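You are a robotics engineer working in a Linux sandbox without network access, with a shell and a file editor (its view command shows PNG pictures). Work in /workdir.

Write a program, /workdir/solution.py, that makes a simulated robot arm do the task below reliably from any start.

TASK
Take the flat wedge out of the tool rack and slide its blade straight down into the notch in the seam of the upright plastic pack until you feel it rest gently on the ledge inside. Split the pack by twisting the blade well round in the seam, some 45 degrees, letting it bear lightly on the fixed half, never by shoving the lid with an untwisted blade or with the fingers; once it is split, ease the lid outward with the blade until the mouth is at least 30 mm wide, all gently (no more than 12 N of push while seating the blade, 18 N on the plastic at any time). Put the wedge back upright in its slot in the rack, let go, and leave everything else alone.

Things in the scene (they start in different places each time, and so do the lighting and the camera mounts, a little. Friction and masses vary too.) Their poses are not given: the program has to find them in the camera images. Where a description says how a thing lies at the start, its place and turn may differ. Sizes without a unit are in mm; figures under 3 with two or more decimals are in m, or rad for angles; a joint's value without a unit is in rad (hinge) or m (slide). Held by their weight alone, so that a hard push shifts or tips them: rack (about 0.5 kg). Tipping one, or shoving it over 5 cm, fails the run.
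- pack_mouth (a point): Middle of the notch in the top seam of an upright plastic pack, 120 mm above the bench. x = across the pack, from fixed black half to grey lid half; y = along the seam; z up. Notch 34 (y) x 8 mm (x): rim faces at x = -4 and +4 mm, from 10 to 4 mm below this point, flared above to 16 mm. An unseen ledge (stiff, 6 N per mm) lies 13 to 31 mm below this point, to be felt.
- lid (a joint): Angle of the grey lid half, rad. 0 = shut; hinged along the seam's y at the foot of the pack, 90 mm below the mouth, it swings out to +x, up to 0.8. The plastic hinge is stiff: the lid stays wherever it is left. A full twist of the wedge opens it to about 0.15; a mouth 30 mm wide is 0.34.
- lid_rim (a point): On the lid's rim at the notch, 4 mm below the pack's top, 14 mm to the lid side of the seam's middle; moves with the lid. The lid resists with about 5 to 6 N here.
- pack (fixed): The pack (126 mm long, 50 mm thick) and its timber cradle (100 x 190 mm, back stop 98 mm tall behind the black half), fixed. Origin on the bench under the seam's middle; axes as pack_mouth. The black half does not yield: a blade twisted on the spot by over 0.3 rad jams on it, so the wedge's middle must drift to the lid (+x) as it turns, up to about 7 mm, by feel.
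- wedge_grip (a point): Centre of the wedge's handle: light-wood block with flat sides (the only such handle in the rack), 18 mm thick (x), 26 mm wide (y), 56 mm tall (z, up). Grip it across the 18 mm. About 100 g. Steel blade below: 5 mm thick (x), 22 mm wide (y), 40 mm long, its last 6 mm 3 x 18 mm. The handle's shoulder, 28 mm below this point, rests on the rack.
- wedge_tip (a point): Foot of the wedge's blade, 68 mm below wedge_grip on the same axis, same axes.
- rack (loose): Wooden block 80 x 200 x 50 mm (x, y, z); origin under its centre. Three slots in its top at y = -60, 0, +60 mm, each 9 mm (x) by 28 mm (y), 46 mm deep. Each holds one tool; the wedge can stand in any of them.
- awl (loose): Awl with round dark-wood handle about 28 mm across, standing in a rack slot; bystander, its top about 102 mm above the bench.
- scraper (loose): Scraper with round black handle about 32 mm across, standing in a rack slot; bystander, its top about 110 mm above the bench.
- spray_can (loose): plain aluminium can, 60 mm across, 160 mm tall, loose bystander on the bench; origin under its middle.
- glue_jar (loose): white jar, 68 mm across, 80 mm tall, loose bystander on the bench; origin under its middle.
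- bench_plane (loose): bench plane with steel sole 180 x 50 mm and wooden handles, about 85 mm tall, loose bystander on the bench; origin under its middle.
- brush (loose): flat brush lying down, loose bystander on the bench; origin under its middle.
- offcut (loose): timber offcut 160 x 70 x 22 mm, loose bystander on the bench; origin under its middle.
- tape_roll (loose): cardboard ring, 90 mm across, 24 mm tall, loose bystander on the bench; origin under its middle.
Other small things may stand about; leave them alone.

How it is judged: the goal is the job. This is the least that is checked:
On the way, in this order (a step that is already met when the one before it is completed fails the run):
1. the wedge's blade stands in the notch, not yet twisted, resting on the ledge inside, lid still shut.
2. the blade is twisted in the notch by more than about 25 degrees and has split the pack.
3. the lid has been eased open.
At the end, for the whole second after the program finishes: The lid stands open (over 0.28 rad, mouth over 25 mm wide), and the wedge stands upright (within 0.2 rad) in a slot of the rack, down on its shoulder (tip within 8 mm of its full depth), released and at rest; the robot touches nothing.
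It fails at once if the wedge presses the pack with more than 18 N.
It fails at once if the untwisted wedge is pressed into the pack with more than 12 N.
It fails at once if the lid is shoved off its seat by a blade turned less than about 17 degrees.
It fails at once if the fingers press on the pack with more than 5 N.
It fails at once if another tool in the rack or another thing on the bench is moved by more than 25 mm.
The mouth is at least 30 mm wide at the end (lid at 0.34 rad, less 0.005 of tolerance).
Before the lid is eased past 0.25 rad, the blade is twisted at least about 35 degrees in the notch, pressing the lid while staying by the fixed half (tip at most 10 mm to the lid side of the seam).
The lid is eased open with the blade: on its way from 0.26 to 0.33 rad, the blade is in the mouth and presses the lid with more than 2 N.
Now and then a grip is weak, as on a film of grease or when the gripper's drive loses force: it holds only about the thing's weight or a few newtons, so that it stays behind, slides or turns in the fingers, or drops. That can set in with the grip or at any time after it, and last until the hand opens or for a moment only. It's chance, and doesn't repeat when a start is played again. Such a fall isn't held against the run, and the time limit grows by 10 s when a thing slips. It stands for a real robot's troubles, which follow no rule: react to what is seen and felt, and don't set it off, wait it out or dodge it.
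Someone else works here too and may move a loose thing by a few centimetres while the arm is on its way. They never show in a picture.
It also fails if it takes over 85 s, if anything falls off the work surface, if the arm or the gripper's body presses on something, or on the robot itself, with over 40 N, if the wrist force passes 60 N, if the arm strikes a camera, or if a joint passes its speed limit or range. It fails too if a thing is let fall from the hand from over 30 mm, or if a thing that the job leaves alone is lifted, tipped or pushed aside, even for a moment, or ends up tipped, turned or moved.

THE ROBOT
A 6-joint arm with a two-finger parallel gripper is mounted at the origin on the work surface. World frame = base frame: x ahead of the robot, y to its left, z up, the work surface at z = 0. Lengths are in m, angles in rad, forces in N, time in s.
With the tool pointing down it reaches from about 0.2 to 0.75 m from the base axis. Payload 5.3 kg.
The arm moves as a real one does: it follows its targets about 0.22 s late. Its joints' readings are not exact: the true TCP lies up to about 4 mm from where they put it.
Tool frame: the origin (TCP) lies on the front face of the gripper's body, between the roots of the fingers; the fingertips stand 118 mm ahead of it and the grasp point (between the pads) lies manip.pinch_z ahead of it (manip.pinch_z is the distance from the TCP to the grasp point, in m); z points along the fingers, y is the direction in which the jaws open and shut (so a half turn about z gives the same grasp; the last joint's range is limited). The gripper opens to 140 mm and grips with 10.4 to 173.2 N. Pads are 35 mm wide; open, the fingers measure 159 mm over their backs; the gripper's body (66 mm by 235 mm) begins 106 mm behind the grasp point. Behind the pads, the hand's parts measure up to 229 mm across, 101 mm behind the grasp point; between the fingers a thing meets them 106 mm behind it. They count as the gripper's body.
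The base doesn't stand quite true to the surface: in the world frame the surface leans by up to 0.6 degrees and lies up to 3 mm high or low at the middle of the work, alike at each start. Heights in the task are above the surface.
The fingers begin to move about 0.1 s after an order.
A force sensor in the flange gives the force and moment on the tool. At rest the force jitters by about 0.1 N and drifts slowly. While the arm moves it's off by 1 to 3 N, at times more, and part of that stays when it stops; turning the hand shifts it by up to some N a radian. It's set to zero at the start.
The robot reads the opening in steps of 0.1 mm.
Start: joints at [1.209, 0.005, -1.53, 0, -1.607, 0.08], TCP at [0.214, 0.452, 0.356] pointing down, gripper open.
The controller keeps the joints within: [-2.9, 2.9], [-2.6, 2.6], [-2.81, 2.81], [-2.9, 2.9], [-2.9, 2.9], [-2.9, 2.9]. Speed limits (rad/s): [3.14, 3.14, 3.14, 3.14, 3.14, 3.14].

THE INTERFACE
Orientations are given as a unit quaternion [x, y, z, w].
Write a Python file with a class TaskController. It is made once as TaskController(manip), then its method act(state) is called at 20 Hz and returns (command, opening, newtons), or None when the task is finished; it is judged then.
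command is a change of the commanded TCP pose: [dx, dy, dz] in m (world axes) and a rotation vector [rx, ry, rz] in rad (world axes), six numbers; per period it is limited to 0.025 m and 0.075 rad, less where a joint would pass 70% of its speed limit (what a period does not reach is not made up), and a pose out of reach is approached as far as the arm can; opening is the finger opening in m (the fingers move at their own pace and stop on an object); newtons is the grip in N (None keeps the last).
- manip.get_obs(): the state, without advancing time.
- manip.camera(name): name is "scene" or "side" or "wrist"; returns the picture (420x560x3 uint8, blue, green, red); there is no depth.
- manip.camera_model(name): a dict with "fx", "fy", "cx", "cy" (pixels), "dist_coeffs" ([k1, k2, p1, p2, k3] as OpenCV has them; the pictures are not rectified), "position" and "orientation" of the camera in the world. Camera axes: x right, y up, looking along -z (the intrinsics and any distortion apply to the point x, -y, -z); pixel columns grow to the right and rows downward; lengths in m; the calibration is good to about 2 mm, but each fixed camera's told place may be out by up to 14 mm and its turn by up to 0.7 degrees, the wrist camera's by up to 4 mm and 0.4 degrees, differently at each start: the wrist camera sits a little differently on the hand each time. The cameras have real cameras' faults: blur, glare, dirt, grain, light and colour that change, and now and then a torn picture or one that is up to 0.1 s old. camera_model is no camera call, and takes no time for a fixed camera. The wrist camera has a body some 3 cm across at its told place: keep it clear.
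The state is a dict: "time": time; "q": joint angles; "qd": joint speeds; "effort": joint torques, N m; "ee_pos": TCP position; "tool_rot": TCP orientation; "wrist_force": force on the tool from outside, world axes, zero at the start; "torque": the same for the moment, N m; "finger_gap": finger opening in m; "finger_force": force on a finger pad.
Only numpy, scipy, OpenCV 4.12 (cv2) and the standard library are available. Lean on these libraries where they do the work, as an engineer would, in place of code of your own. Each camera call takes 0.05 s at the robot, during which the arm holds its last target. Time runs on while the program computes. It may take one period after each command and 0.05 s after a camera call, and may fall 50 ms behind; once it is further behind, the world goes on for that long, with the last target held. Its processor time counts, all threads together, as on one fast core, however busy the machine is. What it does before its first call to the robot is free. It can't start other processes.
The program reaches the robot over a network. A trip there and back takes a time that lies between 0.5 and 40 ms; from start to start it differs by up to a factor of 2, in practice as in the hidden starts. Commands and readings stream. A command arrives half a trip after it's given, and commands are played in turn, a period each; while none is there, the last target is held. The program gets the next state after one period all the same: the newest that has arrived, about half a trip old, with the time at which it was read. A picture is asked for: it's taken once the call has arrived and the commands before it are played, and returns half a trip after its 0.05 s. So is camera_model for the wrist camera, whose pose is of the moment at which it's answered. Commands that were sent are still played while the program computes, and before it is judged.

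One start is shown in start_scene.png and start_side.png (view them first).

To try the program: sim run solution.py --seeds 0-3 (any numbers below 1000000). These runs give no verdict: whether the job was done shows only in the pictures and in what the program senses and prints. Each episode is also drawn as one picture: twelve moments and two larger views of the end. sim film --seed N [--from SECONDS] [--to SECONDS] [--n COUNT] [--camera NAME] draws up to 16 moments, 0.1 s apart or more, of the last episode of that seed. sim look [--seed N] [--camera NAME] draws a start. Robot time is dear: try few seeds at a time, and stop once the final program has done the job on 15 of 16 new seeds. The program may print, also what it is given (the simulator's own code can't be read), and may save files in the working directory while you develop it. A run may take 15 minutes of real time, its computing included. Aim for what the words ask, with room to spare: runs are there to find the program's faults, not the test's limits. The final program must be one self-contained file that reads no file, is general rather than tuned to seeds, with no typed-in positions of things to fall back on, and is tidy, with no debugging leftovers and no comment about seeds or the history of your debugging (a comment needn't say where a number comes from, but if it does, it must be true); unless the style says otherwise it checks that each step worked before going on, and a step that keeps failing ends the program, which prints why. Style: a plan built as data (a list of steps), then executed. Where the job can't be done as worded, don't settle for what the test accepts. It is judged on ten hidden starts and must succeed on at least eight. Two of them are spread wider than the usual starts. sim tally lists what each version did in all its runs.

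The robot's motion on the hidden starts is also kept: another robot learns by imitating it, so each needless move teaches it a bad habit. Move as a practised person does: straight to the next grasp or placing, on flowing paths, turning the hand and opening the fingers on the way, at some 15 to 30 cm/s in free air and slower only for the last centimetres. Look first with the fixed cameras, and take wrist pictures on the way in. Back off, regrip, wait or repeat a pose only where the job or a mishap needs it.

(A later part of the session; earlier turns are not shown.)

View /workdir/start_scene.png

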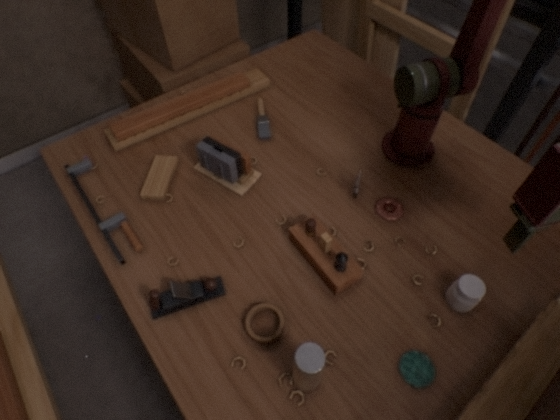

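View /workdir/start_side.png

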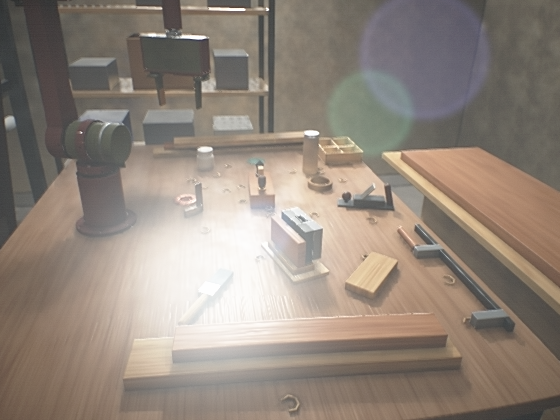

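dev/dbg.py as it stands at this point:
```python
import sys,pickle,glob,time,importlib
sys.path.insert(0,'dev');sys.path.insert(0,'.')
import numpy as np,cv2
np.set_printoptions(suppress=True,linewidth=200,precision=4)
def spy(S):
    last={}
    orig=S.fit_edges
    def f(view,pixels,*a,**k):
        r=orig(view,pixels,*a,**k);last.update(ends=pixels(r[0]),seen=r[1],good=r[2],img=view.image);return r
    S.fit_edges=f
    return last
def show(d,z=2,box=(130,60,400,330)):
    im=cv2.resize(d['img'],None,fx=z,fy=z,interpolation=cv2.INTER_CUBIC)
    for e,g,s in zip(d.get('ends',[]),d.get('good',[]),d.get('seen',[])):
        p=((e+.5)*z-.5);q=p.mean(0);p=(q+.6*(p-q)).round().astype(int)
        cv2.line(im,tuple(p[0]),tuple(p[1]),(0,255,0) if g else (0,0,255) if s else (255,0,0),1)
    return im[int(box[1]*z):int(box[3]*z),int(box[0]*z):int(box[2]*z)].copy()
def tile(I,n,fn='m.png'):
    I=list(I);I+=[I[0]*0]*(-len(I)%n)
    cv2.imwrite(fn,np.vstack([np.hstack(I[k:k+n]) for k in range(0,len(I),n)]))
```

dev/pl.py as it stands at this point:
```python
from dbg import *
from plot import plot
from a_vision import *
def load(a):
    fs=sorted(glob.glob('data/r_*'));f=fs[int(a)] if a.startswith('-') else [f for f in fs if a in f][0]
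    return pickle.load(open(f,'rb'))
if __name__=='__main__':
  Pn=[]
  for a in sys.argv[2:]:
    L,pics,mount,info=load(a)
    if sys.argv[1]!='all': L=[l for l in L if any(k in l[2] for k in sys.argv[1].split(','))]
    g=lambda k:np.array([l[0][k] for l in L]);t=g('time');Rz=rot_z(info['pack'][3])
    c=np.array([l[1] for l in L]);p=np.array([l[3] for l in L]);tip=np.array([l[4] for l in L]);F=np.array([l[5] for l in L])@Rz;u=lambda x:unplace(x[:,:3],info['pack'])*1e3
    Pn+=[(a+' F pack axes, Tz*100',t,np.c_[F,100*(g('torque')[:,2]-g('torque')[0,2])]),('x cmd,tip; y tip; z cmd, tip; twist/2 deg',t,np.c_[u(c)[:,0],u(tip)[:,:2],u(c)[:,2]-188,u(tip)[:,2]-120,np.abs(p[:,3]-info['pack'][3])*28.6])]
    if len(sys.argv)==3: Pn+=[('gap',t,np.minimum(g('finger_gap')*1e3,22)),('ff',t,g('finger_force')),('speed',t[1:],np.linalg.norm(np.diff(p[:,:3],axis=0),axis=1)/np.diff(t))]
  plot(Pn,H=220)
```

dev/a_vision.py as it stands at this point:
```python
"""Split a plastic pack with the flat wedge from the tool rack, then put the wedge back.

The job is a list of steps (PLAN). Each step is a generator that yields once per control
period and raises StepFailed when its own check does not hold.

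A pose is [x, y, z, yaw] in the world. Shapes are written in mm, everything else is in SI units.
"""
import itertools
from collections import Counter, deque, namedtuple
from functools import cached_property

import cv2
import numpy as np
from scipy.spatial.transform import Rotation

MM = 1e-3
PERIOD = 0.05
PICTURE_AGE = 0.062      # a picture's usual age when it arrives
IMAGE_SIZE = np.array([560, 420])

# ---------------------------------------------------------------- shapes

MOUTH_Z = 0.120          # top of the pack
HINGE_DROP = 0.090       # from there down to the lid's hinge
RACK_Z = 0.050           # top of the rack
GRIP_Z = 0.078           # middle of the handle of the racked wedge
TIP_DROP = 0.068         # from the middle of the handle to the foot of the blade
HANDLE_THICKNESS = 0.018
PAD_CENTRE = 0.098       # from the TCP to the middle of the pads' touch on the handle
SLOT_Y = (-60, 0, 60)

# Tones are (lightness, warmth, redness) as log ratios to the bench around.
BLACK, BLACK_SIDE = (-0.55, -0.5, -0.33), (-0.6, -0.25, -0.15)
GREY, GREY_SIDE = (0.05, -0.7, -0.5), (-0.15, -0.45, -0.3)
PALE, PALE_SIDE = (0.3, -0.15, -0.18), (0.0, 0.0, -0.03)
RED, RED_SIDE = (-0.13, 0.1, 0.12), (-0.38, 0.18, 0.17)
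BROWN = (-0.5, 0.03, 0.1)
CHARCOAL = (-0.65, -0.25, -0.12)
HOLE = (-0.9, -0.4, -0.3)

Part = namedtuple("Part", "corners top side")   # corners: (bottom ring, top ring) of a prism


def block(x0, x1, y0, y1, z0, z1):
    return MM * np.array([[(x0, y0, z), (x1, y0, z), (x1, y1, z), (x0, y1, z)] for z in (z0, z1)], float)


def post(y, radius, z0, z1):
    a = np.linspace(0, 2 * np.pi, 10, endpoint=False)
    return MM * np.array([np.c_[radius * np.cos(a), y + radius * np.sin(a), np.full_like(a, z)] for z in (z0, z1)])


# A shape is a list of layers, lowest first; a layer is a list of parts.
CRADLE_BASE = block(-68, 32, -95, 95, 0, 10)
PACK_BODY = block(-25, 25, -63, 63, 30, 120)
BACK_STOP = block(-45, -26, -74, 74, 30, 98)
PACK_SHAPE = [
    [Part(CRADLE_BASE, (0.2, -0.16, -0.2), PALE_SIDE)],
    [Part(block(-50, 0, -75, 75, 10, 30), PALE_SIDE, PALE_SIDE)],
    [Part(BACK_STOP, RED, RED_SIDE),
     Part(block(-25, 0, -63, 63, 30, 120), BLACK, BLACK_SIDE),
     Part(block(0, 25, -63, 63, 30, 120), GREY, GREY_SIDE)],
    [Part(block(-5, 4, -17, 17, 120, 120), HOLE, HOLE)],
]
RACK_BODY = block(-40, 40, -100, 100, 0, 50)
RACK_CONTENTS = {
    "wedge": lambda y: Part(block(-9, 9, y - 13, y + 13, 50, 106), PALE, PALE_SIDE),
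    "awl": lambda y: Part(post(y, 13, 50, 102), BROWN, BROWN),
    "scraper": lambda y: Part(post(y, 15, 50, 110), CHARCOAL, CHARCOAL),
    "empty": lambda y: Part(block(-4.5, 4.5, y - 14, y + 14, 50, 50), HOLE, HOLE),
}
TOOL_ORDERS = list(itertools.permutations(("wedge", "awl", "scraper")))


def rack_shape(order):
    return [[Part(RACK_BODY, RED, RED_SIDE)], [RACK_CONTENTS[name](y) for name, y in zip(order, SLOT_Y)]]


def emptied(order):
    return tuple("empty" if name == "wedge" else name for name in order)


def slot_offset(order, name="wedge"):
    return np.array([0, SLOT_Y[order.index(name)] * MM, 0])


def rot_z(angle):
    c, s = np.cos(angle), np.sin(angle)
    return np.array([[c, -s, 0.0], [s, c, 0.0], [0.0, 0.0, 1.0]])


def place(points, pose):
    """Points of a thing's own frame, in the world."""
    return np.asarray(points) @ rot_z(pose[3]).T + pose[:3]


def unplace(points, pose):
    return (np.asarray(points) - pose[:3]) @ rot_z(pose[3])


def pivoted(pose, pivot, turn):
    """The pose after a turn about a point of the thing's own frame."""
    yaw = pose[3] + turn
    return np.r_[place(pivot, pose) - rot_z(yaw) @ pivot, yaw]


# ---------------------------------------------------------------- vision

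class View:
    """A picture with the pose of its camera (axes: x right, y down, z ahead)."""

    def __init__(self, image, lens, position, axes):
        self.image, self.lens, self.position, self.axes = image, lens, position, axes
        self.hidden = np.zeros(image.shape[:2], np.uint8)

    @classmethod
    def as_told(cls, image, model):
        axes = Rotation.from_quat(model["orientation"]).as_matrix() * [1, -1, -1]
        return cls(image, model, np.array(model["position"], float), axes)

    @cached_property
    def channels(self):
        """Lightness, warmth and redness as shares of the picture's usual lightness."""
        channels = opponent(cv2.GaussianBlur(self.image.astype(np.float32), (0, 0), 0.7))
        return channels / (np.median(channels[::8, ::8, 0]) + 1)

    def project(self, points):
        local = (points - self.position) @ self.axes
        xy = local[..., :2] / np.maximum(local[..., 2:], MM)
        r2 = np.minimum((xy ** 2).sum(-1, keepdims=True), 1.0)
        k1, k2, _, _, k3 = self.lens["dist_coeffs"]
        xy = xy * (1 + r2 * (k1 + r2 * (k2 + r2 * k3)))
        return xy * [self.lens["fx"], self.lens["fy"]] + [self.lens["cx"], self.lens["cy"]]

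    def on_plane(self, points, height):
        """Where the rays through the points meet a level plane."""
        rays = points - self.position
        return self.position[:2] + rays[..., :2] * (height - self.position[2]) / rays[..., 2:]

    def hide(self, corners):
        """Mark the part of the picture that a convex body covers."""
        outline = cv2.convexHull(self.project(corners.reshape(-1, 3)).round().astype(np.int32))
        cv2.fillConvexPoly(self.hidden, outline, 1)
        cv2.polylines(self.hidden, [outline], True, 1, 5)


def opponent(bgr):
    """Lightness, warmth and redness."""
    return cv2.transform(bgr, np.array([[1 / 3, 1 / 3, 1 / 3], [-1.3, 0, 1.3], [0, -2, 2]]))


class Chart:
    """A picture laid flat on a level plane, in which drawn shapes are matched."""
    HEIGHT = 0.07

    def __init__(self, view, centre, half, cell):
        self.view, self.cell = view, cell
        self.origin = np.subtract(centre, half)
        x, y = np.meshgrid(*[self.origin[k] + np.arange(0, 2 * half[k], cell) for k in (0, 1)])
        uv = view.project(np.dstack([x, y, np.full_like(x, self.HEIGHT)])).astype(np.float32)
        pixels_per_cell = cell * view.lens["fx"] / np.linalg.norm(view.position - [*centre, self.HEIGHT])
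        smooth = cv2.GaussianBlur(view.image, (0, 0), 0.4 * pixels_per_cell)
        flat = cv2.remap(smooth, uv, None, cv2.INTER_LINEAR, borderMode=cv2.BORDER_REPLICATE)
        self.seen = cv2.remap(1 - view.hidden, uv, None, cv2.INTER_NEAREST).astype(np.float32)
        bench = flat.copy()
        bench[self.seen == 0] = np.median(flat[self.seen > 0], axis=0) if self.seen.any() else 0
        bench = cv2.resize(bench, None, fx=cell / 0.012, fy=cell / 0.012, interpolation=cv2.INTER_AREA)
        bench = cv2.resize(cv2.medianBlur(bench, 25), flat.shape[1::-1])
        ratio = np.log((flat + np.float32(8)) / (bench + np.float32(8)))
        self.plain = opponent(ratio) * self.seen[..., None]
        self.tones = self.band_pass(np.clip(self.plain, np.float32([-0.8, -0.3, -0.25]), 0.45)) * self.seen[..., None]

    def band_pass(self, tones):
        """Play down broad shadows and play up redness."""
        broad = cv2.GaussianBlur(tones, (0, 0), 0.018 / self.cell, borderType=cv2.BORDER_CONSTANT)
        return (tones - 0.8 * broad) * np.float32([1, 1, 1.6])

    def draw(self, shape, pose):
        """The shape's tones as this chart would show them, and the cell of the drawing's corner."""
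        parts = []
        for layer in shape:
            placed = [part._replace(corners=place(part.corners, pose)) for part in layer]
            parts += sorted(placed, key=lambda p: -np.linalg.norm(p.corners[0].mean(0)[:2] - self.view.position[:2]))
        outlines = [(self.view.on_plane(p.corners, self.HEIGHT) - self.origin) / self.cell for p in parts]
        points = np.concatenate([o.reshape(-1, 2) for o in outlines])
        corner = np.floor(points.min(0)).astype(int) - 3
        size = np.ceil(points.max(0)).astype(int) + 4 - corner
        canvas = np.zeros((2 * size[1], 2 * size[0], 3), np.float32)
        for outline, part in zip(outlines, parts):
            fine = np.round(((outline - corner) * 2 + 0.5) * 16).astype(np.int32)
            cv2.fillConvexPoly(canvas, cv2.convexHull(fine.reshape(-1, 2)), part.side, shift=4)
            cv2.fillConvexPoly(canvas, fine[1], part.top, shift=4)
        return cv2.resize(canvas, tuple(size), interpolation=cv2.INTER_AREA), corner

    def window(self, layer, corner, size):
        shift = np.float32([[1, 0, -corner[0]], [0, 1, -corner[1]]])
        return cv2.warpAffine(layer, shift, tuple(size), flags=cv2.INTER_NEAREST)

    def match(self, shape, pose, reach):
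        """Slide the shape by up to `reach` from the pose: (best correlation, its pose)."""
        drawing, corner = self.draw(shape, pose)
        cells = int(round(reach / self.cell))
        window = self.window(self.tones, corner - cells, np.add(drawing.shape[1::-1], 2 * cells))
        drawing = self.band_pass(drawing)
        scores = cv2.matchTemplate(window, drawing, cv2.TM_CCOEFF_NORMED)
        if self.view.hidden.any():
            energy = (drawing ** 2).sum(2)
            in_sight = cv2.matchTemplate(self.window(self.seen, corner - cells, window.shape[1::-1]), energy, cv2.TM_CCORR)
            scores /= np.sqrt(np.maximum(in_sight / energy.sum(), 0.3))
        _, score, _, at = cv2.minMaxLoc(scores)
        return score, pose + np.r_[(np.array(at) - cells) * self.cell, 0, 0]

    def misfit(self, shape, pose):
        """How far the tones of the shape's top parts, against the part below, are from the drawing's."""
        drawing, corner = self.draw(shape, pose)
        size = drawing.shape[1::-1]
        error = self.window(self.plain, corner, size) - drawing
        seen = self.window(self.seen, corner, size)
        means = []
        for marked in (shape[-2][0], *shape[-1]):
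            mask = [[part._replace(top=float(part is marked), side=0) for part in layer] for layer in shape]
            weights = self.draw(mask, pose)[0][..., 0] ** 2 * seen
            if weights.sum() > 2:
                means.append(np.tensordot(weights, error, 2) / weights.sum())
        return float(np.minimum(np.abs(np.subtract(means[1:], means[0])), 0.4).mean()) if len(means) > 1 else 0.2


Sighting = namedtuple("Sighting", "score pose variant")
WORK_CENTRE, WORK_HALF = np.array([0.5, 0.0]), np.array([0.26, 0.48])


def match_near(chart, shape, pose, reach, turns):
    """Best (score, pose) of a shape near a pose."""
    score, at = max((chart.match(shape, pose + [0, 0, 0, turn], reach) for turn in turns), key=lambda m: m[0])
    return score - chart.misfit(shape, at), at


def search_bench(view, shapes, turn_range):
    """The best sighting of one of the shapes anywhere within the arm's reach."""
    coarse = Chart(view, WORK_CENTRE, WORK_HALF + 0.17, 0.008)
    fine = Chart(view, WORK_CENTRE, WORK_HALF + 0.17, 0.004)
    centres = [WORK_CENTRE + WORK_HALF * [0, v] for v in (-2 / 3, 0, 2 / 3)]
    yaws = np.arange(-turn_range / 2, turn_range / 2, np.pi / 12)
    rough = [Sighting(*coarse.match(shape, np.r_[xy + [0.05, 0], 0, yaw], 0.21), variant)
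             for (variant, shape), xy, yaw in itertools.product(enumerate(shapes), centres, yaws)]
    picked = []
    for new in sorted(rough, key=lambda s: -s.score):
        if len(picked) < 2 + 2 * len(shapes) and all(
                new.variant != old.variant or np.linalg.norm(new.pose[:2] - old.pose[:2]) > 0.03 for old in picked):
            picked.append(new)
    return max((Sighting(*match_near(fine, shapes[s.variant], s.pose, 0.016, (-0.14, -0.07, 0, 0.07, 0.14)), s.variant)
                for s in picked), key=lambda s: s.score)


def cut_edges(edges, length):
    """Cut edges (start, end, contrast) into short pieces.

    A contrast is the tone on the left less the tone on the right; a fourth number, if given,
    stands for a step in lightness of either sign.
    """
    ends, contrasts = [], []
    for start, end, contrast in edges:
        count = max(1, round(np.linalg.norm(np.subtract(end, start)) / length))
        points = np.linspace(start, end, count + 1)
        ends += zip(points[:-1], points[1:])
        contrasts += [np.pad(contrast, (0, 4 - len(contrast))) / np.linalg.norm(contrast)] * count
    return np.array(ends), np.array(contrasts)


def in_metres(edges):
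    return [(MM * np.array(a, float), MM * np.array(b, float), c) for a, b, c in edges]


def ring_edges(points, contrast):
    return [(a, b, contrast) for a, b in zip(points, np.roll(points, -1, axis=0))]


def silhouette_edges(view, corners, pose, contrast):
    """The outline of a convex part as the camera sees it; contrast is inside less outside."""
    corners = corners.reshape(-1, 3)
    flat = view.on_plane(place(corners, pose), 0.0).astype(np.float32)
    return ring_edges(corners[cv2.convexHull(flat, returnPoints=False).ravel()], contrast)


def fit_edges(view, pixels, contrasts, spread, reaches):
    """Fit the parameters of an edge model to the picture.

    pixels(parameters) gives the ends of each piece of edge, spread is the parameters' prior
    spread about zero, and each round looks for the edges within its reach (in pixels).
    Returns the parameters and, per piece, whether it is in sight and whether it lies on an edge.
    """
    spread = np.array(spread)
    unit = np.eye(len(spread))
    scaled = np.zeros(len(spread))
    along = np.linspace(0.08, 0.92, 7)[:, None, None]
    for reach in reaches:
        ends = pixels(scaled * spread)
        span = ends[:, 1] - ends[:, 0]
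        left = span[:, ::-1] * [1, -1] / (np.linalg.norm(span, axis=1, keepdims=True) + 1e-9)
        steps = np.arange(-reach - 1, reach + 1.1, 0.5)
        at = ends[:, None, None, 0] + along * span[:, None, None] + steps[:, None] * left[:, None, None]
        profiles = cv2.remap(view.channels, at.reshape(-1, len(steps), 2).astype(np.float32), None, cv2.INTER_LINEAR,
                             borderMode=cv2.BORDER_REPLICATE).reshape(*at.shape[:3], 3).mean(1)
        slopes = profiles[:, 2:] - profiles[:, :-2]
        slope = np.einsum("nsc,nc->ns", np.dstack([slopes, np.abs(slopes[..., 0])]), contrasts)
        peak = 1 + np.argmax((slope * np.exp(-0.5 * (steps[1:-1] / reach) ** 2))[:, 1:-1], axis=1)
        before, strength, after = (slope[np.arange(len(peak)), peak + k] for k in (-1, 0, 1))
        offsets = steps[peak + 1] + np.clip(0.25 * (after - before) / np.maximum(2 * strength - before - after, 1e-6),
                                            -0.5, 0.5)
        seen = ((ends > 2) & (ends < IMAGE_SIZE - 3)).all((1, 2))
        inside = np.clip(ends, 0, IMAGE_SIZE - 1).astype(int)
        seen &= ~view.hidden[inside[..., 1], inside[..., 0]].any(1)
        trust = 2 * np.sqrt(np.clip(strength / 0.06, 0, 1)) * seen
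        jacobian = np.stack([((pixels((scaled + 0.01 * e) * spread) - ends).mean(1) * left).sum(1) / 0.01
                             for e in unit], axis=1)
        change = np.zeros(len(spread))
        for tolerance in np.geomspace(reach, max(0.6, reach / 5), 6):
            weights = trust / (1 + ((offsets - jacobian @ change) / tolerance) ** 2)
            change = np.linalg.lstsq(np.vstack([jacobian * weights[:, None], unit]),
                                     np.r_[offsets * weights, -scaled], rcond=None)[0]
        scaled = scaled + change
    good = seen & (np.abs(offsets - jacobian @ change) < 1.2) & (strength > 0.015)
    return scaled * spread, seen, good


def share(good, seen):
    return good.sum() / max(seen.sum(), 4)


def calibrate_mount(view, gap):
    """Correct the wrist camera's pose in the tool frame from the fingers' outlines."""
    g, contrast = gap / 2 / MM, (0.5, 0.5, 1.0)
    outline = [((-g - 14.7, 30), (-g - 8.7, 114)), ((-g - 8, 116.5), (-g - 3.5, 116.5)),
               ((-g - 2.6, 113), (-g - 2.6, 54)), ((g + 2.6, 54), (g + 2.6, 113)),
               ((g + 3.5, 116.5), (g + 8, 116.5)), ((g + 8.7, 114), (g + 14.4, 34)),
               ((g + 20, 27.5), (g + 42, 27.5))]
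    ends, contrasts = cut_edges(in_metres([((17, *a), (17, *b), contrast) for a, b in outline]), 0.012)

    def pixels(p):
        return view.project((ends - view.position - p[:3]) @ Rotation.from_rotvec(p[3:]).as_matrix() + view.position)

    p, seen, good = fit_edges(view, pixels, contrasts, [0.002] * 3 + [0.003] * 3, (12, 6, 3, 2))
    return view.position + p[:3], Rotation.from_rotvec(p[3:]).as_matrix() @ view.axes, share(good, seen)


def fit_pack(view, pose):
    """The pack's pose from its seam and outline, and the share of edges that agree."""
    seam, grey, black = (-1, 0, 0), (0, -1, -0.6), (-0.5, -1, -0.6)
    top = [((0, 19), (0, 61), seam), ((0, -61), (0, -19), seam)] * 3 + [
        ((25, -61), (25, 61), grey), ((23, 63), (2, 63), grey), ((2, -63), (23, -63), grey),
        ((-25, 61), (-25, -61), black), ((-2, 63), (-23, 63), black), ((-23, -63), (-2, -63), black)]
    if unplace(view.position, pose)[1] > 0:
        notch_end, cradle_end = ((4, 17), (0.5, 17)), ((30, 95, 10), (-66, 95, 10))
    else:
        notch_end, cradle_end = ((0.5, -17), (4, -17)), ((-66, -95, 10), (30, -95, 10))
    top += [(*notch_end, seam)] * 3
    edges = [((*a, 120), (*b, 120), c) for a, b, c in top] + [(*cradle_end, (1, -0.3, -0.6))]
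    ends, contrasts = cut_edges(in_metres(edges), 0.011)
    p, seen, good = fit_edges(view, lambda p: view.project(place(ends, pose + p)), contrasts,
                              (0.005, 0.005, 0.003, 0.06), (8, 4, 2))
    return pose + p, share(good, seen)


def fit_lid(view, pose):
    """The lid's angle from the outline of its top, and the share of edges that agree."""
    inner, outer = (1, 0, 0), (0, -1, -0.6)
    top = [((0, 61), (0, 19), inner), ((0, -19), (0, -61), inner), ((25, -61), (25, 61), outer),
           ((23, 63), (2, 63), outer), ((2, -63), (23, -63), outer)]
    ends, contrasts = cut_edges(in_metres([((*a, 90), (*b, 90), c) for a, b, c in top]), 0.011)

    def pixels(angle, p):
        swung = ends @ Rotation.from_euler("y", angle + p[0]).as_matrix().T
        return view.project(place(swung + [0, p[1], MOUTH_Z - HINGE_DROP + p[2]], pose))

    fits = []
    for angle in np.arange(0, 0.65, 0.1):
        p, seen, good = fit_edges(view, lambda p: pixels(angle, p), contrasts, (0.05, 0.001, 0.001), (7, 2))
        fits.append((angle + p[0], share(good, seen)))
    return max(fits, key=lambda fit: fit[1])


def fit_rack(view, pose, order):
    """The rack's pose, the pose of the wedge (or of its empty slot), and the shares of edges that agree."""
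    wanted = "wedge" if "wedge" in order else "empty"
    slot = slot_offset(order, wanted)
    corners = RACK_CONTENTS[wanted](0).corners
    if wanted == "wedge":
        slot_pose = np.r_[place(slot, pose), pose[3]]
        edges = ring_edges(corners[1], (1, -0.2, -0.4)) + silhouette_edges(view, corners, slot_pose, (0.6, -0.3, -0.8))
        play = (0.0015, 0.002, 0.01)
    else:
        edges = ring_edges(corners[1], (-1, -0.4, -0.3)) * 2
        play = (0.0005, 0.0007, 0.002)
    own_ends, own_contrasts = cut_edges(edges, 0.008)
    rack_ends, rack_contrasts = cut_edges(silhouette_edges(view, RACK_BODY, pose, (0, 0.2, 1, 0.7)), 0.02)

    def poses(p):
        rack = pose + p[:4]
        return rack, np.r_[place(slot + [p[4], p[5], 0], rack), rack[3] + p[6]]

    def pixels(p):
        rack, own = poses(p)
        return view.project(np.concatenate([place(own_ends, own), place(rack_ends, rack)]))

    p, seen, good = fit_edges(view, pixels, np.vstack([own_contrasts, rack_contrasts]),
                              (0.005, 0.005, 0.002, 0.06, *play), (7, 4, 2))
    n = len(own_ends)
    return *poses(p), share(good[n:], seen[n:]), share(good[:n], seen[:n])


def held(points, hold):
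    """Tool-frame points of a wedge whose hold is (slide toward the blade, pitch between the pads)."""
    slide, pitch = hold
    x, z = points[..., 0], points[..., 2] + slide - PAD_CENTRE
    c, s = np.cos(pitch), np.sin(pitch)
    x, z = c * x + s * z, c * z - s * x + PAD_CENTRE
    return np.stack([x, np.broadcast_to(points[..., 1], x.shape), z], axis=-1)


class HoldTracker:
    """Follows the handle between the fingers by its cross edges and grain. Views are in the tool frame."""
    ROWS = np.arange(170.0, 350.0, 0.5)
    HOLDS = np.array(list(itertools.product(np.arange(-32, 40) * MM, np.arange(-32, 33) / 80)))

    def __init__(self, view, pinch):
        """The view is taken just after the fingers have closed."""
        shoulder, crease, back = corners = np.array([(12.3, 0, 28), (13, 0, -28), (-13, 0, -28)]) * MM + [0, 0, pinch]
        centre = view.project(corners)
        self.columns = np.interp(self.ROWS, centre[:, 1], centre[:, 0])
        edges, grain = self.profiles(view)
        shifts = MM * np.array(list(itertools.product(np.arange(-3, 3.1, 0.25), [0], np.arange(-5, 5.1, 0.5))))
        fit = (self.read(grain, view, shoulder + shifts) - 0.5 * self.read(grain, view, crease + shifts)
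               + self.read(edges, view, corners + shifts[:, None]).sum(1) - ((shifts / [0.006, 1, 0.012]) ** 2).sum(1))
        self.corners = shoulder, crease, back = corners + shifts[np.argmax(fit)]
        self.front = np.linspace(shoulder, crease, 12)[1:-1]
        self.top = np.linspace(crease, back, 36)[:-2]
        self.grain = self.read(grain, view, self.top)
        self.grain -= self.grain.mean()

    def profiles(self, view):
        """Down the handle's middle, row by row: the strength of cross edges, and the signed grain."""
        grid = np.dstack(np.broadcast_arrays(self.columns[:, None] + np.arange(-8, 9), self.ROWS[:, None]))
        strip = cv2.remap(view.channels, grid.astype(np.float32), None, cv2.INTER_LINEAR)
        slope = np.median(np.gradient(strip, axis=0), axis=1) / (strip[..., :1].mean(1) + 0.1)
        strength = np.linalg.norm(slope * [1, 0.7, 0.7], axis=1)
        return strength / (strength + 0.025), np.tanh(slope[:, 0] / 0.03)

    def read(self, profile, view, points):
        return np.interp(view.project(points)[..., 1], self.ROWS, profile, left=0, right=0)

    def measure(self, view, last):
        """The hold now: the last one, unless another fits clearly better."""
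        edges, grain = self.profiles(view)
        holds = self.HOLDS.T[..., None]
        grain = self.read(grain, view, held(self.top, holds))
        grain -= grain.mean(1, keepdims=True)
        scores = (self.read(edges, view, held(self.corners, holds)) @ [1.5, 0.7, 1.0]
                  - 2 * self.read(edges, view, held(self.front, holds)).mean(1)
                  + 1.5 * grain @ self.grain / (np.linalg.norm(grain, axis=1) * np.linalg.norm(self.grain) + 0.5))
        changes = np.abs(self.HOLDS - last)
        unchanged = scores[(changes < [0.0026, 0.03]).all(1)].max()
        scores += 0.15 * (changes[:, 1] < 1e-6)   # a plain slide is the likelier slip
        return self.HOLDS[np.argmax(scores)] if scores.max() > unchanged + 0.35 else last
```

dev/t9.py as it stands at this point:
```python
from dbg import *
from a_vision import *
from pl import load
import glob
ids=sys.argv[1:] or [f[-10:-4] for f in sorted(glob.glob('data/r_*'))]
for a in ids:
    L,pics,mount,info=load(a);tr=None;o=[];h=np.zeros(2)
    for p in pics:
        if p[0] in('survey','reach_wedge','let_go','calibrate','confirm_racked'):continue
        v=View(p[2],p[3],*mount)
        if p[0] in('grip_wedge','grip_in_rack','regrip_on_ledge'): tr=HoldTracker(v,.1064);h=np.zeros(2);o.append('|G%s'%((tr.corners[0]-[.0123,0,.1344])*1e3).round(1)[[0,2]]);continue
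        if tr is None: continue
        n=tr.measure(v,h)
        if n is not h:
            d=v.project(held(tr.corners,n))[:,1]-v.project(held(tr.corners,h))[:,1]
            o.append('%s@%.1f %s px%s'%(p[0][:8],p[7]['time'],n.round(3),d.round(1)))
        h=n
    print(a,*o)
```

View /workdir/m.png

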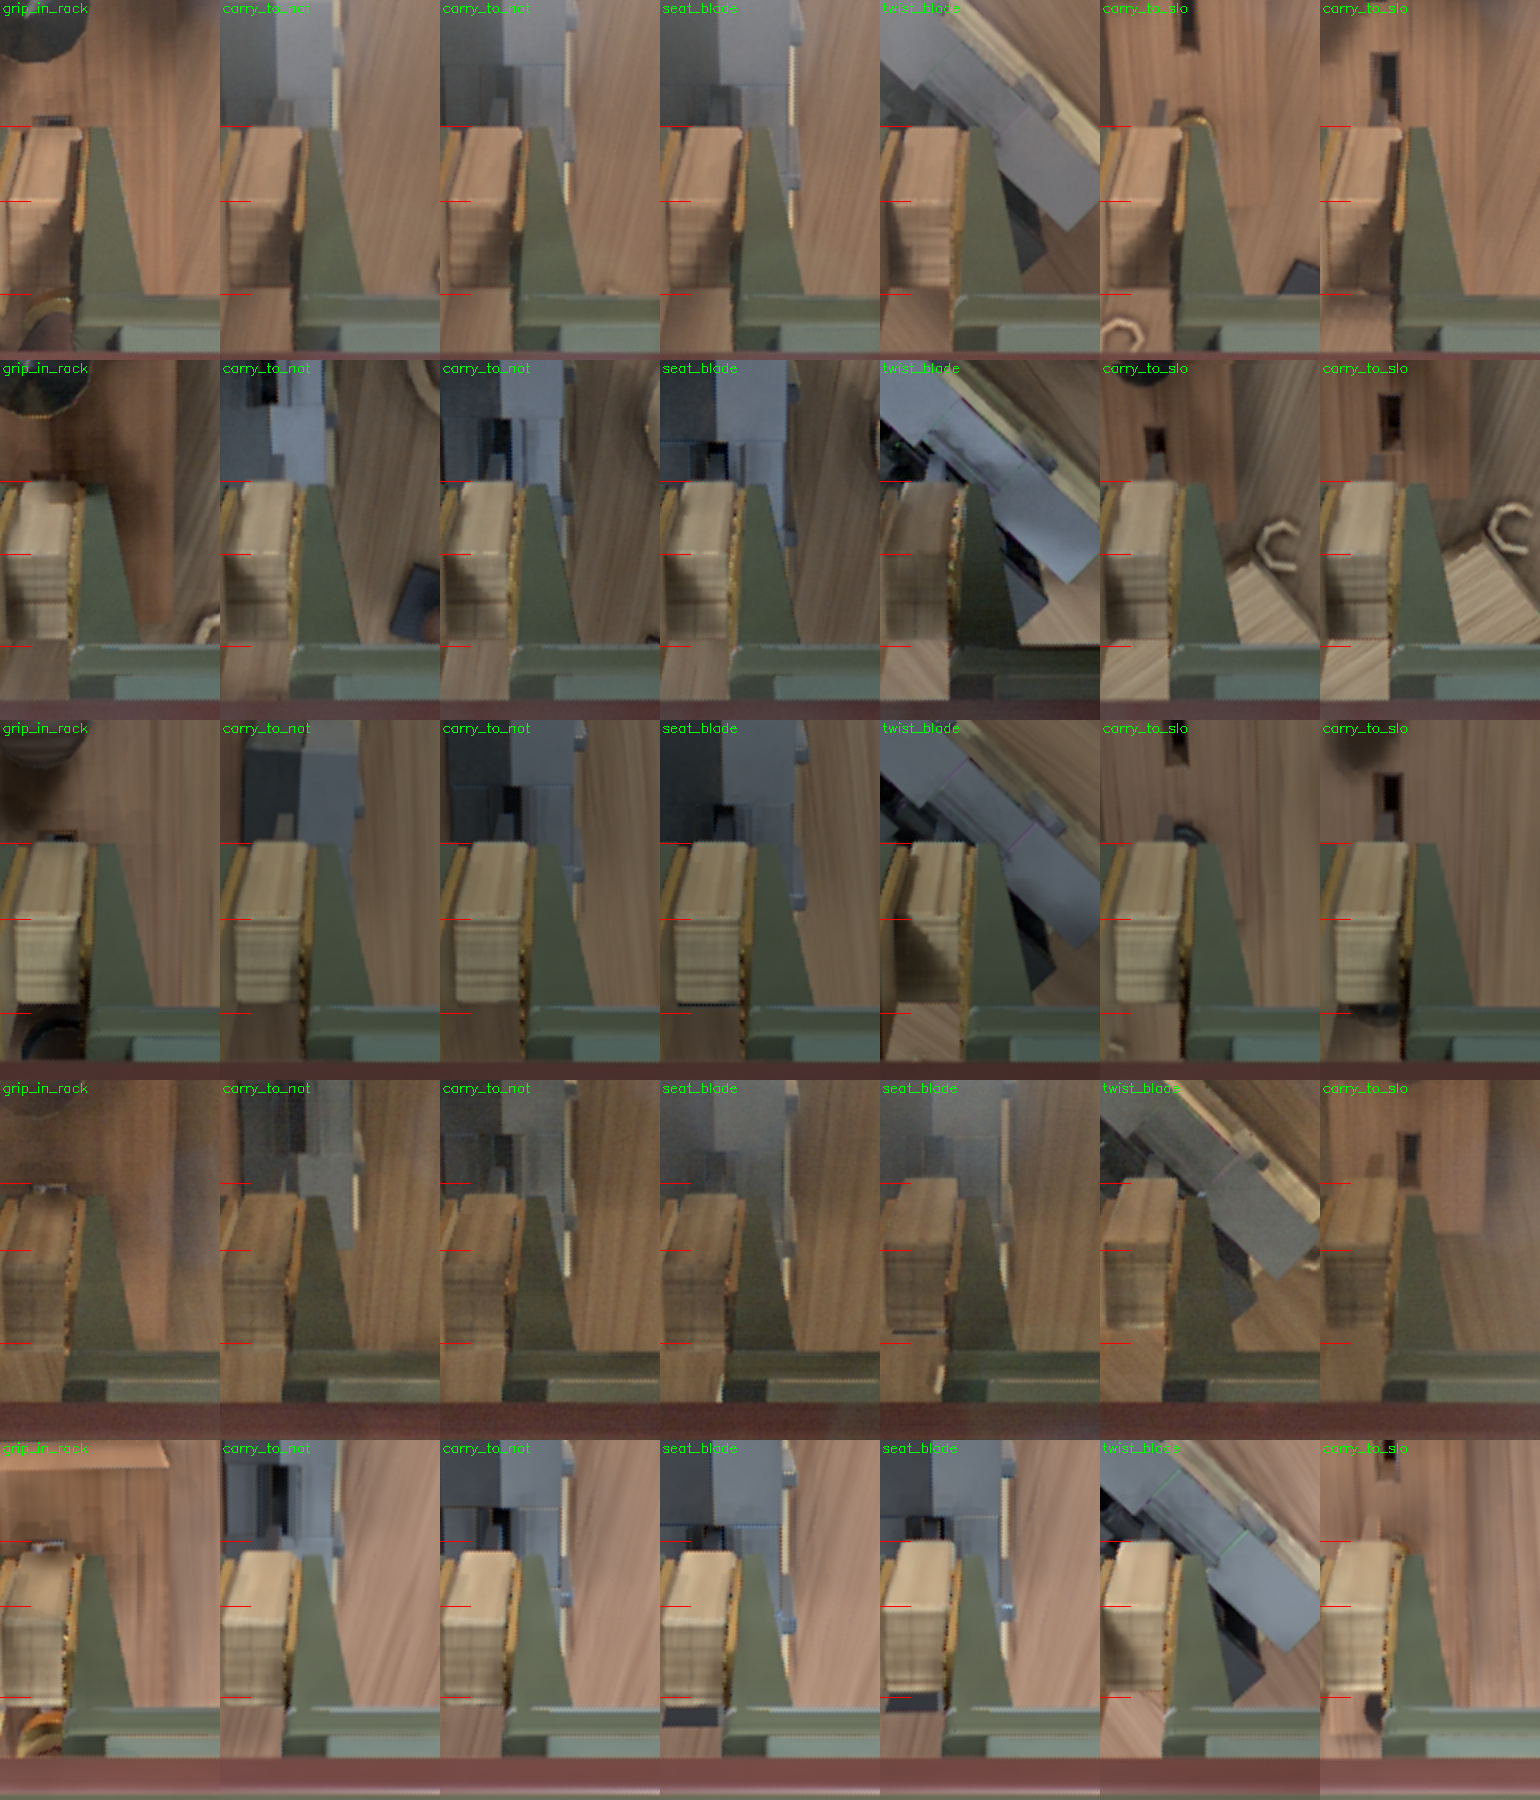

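```bash
cd /workdir && cp dev/a_vision.py dev/a_vision.v10 && cp dev/b_ctl.py dev/b_ctl.v10 && python3 - <<'E'
s=open('dev/a_vision.py').read()
a=s.index('        changes = np.abs(self.HOLDS - last)')
s=s[:a]+'''        moves = np.abs(view.project(held(self.corners, holds)) - view.project(held(self.corners, last)))[..., 1]
        shoulder, top = moves[:, 0], moves[:, 1:].mean(1)
        unchanged = scores[(shoulder < 6) & (top < 2.5)].max()
        # A slip moves both ends of the handle, and a plain slide is the likelier kind.
        scores += 0.15 * (np.abs(self.HOLDS[:, 1] - last[1]) < 1e-6) - 9 * ((shoulder < 2) | (top < 3.5))
        return self.HOLDS[np.argmax(scores)] if scores.max() > unchanged + MARG else last
'''
s=s.replace("scores.max() > unchanged + MARG","scores.max() > unchanged + 0.35")
s=s.replace("np.arange(-3, 3.1, 0.25), [0], np.arange(-5, 5.1, 0.5)","np.arange(-2.75, 1.3, 0.25), [0], np.arange(-5, 5.1, 0.5)")
open('dev/a_vision.py','w').write(s)
E
python3 dev/t9.py
sed 's/        return self.HOLDS\[np.argmax(scores)\] if/        self.m=scores.max()-unchanged\n&/' dev/a_vision.py > dev/av_m.py
cat > dev/t15.py <<'E'
from dbg import *
from av_m import *
from pl import load
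import glob
for a in [f[-10:-4] for f in sorted(glob.glob('data/r_*'))]:
    L,pics,mount,info=load(a);tr=None;o=[];h=np.zeros(2)
    for p in pics:
        if p[0] in('survey','reach_wedge','let_go','calibrate','confirm_racked'):continue
        v=View(p[2],p[3],*mount)
        if p[0] in('grip_wedge','grip_in_rack','regrip_on_ledge'): tr=HoldTracker(v,.1064);h=np.zeros(2);o.append('|');continue
        if tr is None: continue
        n=tr.measure(v,h);o.append('%s%.2f'%(p[0][:2]+p[0][9:10],tr.m))
        if p[0][:3] not in('twi','eas','dip'):h=n
    print(a,*o)
E
python3 dev/t15.py
```

```text
891196 |G[-0.3 -3.5]
891565 |G[-2.5  2.5]
891650 |G[-1. -2.]
099458 |G[0.  0.5]
099459 |G[-1.2  0. ]
099565 |G[-0.8  1. ]
099718 |G[ 0.  -4.5]
225327 |G[-1.7  1.5]
229030 |G[-2.  1.]
817391 |G[-2.3  1.5]
817397 |G[-1.2 -2. ]
817400 |G[-0.8 -2. ]
817404 |G[-1.7  2. ] |G[-1.   1.5]
048972 |G[-0.5 -1.5] draw_wed@6.2 [0.017 0.   ] px[ -8.4 -13.7 -17. ]
049522 |G[-0.8 -2. ] seat_bla@18.6 [-0.022  0.025] px[12.4 24.2 28.1] |G[-1.7 -5. ]
049623 |G[-0.5 -1. ] carry_to@8.8 [0.034 0.   ] px[-15.6 -25.1 -31.3] |G[-0.3 -5. ]
049766 |G[-1.  0.]
397299 |G[-0.8 -0.5] draw_wed@7.2 [0.004 0.   ] px[-2.1 -3.4 -4.2] |G[-1.5  2.5]
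397356 |G[-0.5 -1. ] seat_bla@17.7 [-0.023  0.   ] px[13.3 22.9 28.2] |G[-1.  0.]
397404 |G[-0.5 -1.5] |G[-0.5 -2.5]
397538 |G[-0.8  2. ] ease_lid@21.2 [ 0.01  -0.025] px[-3.4 -8.6 -9.9] carry_to@24.1 [-0.02   0.238] px[10.1 47.7 43. ] carry_to@24.9 [0.039 0.05 ] px[-28.6 -67.7 -69.2]
587873 |G[-1.  -0.5] |G[-0.5 -2.5]
588308 |G[-1.  -2.5]
588342 |G[-0.5  0. ] draw_wed@5.9 [0.006 0.   ] px[-3.  -5.  -6.2] |G[-0.8  0. ]
588512 |G[0.5 1.5]
705460 |G[-1.7  0.5]
707125 |G[-1.2  0. ]
741270 |G[-1.2  2. ]
800158 |G[-0.3 -3. ]
824788 |G[-0.8  0.5]
832724 |G[-0.5 -5. ] twist_bl@19.2 [-0.01  0.4 ] px[-2.5 40.  23.9] ease_lid@23.2 [0. 0.] px[  2.5 -40.  -23.9]
859972 |G[-0.3 -1.5]
932833 |G[-0.5 -1. ]
957907 |G[-0.5  0. ] draw_wed@7.2 [0.005 0.   ] px[-2.5 -4.1 -5.1] |G[-0.5  1. ]
959282 |G[1.2 2.5] |G[1.2 5. ]
980646 |G[ 0. -3.]
055948 |G[ 0.8 -3.5] |G[1.2 4.5]
891196 | dre-1.33 can-1.10 can-0.94 see-1.25 twd-0.55 ea-0.67 cas-1.06 cas-1.49
891565 | dre-0.92 can-1.29 can-1.12 see-1.22 twd-1.03 ea-1.44 cas-1.09 cas-1.12
891650 | dre-0.97 can-1.24 can-1.54 see-0.83 twd-0.73 ea-0.72 cas-0.77 cas-0.90
099458 | dre-1.39 can-1.26 can-1.36 see-1.20 twd-1.58 ea-1.69 cas-1.22 cas-0.92
099459 | dre-0.24 can-0.38 can-0.53 see-0.70 twd-0.61 ea-0.69 cas-0.55 cas-0.58
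099565 | dre-1.33 can-1.12 can-1.22 see-1.56 twd-1.00 ea-1.42 cas-1.12 cas-1.30
099718 | dre-0.85 can-1.07 can-0.88 see-0.88 twd-0.70 ea-0.70 cas-0.94 cas-0.86
225327 | dre-0.83 can-0.69 can-0.93 see-0.96 twd-0.39 ea-0.09 cas-0.65 cas-0.84
229030 | dre-1.24 can-1.15 can-0.95 see-0.90 twd-0.04 ea-0.87 cas-1.19 cas-1.45
817391 | dre-1.10 can-1.35 can-1.18 see-1.14 twd-0.41 ea-0.74 ea-0.77 cas-1.29 cas-1.25
817397 | dre-0.48 can-0.71 can-0.83 see-0.75 twd-0.02 ea-0.03 ea0.03 cas-0.56 cas-1.00
817400 | dre-1.25 can-0.70 can-0.88 see-0.69 twd-0.23 ea-0.22 ea-0.59 cas-0.83 cas-1.01
817404 | dre-0.94 can-1.09 can-1.23 see-1.15 twd-0.71 ea-0.59 reo-1.21 reo-1.24 can-1.26 can-1.26 see-1.14 | see-1.52 twd-0.82 ea-0.90 ea-0.47 cas-0.96 cas-0.53
048972 | dre1.24
049522 | dre-1.25 can-0.70 can-0.88 see1.80 | see-0.98 twd-0.86 ea-0.91 lek-0.92 lek-1.05 can-0.91 can-0.84 see-0.86 twd-0.64 ea-0.90 lek-0.93 lek-0.95 can-0.92 can-0.84 see-0.85 twd-0.65 ea-0.93 lek-0.93 lek-0.96 can-1.09 can-0.83 see-0.75 twd-0.63 ea-0.91
049623 | dre-0.63 can2.09 can-0.64 see-0.37 | see-1.46 twd-0.89 ea-0.78 cas-0.40 cas-0.53
049766 | dre-1.46 can-1.38 can-1.36 see-1.14 twd-1.05
397299 | dre1.04 | dre-1.31 can-1.32 can-1.27 see-1.18 twd-0.66 ea-0.82 cas-1.53 cas-1.79
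397356 | dre-0.69 can-1.23 can-1.20 see2.01 | see-1.33 twd-0.20 di-0.26 ea-0.58 cas-0.74 cas-0.70
397404 | dre-1.36 can-0.89 can-0.87 see-0.55 re_-0.84 re_-0.80 see-0.84 | see-0.91 twd-0.74 di-0.66 ea-0.11 cas-1.06 cas-0.85
397538 | dre-1.38 can-1.39 can-1.40 see-0.96 twd-1.02 di-0.80 ea2.05 cas1.04 cas0.88
587873 | dre-0.94 | dre-0.77 can-0.45 can-0.75 see-0.96 twd0.23 ea-0.83 cas-0.37 cas-0.68 cas-0.81 cas-0.48
588308 | dre-0.89 can-0.52 can-0.27 see-1.13 twd-0.36 ea-0.51 cas-0.76 cas-0.78
588342 | dre1.74 | dre-1.58 can-0.76 can-0.84 see-1.26 twd-0.16 di-1.12 ea-1.33 cas-1.18 cas-1.47
588512 | dre-1.78 can-1.53 can-1.35 see-1.02 twd-0.87 ea-0.57 cas-1.32 cas-1.56
705460 | dre-1.17 can-0.72 can-0.56 see-1.24 twd-0.20 ea-0.66 cas-1.29 cas-1.23
707125 | dre-1.55 can-1.84 can-1.41 see-1.06 twd-0.94 di-1.00 ea-1.22 cas-1.15 cas-1.34
741270 | dre-1.16 can-1.21 can-1.39 see-1.46 twd-1.53 di-1.08 ea-1.47 cas-1.25 cas-1.60
800158 | dre-1.23 can-0.70 can-0.58 see-0.72 twd0.22 di-0.87 ea-1.11 cas-0.46 cas-0.64 cas-1.05
824788 | dre-1.33 can-1.72 can-1.56 see-1.26 twd-1.09 di-1.07 ea-1.32 cas-1.40 cas-1.22
832724 | dre-0.75 can-0.44 can-0.49 see-0.55 twd0.70 di0.41 ea-0.83 cas-0.58 cas-1.07
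859972 | dre-1.34 can-1.32 can-1.35 see-1.11 twd-0.26 ea-0.13 cas-1.06 cas-0.90
932833 | dre-1.18 can-0.81 can-0.59 see-0.87 twd-1.13 ea-0.91 cas-0.46 cas-0.94
957907 | dre1.06 | dre-1.52 can-1.27 can-1.15 see-1.43 twd-1.01 di-1.10 ea-1.33 cas-0.97 cas-0.75
959282 | dre-0.55 can-0.46 can-0.50 see-0.55 | see-0.96 twd-0.25 di-0.08 ea-0.31 cas-0.33 cas-0.29
980646 | dre-0.87 can-0.79 can-0.80 see-0.71 twd-0.84 ea-1.01 cas-0.86 cas-0.66
055948 | dre-0.79 can-0.56 can-0.49 see-0.80 | see-1.23 twd-0.83 di-0.91 ea-1.57 cas-1.17 cas-0.93
```

```bash
cd /workdir && sed -i 's/unchanged + 0.35/unchanged + 0.5/' dev/a_vision.py && cat > dev/t16.py <<'E'
from dbg import *
from a_vision import *
from pl import load
import glob
for a in [f[-10:-4] for f in sorted(glob.glob('data/r_*'))][9:]:
    L,pics,mount,info=load(a)
    print(a,info['order'].index('wedge'),*['%.1f:%.2f/%.2f(%d)'%(t,r[2],r[3],1e3*np.linalg.norm((r[1]-info['slot'])[:2])) for t,n,r in info['fits'] if n=='fit_rack'][:12])
E
python3 dev/t16.py; cat dev/t10.py
```

```text
817391 1 4.2:0.92/0.59(2) 5.1:1.00/0.44(1) 27.4:0.96/0.62(2) 28.2:1.00/0.80(0) 32.0:1.00/0.59(0)
817397 1 3.2:0.88/0.92(2) 4.0:0.86/0.85(1) 24.6:0.95/0.80(0) 25.5:1.00/0.80(1) 29.2:1.00/0.94(0)
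817400 1 4.1:1.00/0.91(1) 5.0:0.93/0.85(1) 25.2:1.00/0.50(0) 26.0:0.94/0.80(0) 29.8:1.00/0.85(0)
817404 2 3.0:0.88/0.83(2) 3.9:1.00/0.76(0) 44.2:0.90/0.60(2) 45.1:1.00/0.80(0) 48.8:1.00/0.71(0)
048972 1 3.2:0.88/0.88(1) 4.1:0.93/0.82(0)
049522 1 4.1:1.00/0.91(1) 5.0:0.93/0.85(0)
049623 2 2.9:1.00/0.97(3) 3.7:0.69/0.97(2) 32.4:0.67/0.70(0) 33.3:0.94/0.80(1) 37.0:0.62/0.94(0)
049766 2 3.6:1.00/0.97(2) 4.4:0.92/0.76(0)
397299 1 4.2:0.92/0.47(2) 5.1:1.00/0.68(0) 28.4:0.96/0.90(1) 29.2:1.00/0.80(0) 33.0:1.00/0.71(0)
397356 1 3.1:0.88/0.96(2) 4.0:1.00/0.85(1) 33.3:0.95/0.90(1) 34.1:0.89/1.00(1) 37.8:0.93/0.85(0)
397404 1 4.1:1.00/0.91(2) 5.0:1.00/0.85(1) 34.4:1.00/0.50(3) 35.2:1.00/0.80(0) 38.9:1.00/0.88(0)
397538 2 3.0:0.94/0.96(3) 3.9:1.00/0.85(3) 24.1:0.90/0.70(5) 24.9:0.26/0.43(3) 24.9:0.80/0.62(2) 30.1:0.44/0.15(15) 30.1:0.88/0.41(3) 30.1:0.29/0.00(178) 30.5:0.20/0.50(18) 30.5:0.88/0.47(0)
587873 2 3.0:1.00/0.94(3) 4.0:0.92/0.85(3) 8.1:1.00/0.76(1) 9.0:1.00/0.79(2) 31.1:0.20/0.70(72) 31.1:1.00/0.90(0) 32.0:0.62/0.70(44) 33.2:1.00/0.50(1) 34.5:0.56/0.30(45) 34.5:1.00/0.80(0) 38.2:1.00/0.94(0)
588308 0 4.3:1.00/0.91(2) 5.3:0.86/0.88(0) 26.2:1.00/0.80(1) 27.1:0.91/0.60(1) 30.9:0.86/0.88(0)
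588342 2 2.9:1.00/0.85(1) 3.9:1.00/0.85(1) 28.6:1.00/0.60(0) 29.6:1.00/0.67(0) 33.3:1.00/0.94(0)
588512 2 4.0:1.00/0.82(1) 5.0:1.00/0.76(1) 26.0:1.00/1.00(0) 26.9:0.88/0.80(0) 30.7:0.92/0.79(0)
705460 1 4.0:0.92/1.00(1) 4.9:0.93/0.82(0) 25.3:1.00/0.33(0) 25.3:1.00/0.67(0) 26.2:1.00/0.75(0) 30.0:1.00/0.85(0)
707125 1 4.1:1.00/0.94(2) 5.1:1.00/0.62(1) 26.9:0.96/0.60(0) 27.9:1.00/0.80(0) 31.7:1.00/0.71(0)
741270 0 3.0:0.69/0.89(3) 3.9:0.94/0.85(1) 25.8:1.00/0.70(1) 26.7:1.00/1.00(0) 30.5:1.00/0.97(0)
800158 0 4.4:1.00/1.00(0) 5.4:1.00/0.91(1) 26.9:1.00/0.33(1) 26.9:1.00/0.33(1) 26.9:0.23/0.50(5) 26.9:0.26/0.67(4) 26.9:1.00/0.33(1) 26.9:0.15/1.00(3) 26.9:0.08/0.67(3) 27.2:1.00/0.75(0) 28.1:1.00/0.80(0) 31.9:1.00/0.88(0)
824788 0 4.4:0.96/0.92(2) 5.5:0.95/0.91(1) 28.2:1.00/0.60(2) 29.1:1.00/0.80(1) 32.8:1.00/0.94(0)
832724 1 2.9:0.95/1.00(1) 4.0:0.71/0.91(0) 26.3:0.86/0.50(0) 27.2:0.60/0.00(16) 27.2:0.94/0.67(0) 31.0:0.79/0.91(0)
859972 2 2.9:1.00/1.00(2) 3.9:0.94/0.74(2) 25.2:1.00/0.50(1) 26.1:1.00/0.60(0) 29.9:0.79/0.79(0)
932833 1 4.4:0.91/0.88(2) 5.3:1.00/0.82(0) 28.5:0.90/1.00(2) 29.4:1.00/0.80(0) 33.2:1.00/0.85(0)
957907 0 4.1:1.00/0.94(1) 5.1:1.00/0.85(1) 29.8:1.00/1.00(0) 30.7:0.94/0.80(0) 34.5:1.00/0.82(0)
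959282 0 4.1:1.00/0.79(2) 5.1:1.00/0.53(3) 30.3:1.00/0.43(2) 31.2:1.00/0.75(4) 34.6:1.00/0.68(0)
980646 0 3.3:1.00/1.00(1) 4.3:0.82/0.88(0) 25.6:1.00/0.80(0) 26.6:1.00/0.67(0) 30.3:0.82/0.91(0)
055948 2 3.0:1.00/0.94(1) 4.1:1.00/0.91(2) 28.6:1.00/0.50(3) 29.6:1.00/0.80(2) 33.0:0.83/0.94(0)
from dbg import *
from a_vision import *
from pl import load
cv2.setNumThreads(1)
rng=np.random.default_rng(0)
for a in sys.argv[1:]:
  L,pics,mount,info=load(a);o=[]
  for p in pics:
    if p[0] not in('reach_wedge','carry_to_slot'):continue
    v=View(*p[2:6]);v.hidden=p[6]
    order=tuple('empty' if n=='wedge' and p[0]=='carry_to_slot' else n for n in info['order']);r_=[]
    for k in range(5):
        r0=info['rack']+np.r_[rng.uniform(-.04,.04,2),0,rng.uniform(-.2,.2)]
        sc,r=match_near(Chart(v,r0[:2],(.2,.2),.004),rack_shape(order),r0,.06,np.linspace(-.24,.24,7));rk,sl,q1,q2=fit_rack(v,r,order)
        r_.append('%s%.1f/%.1f'%('' if np.linalg.norm(sl[:2]-info['slot'][:2])<.008 else 'XX',q1,q2))
    o.append('%.2f: '%sc+' '.join(r_))
  print(a,info['order'].index('wedge'),' | '.join(o))
```

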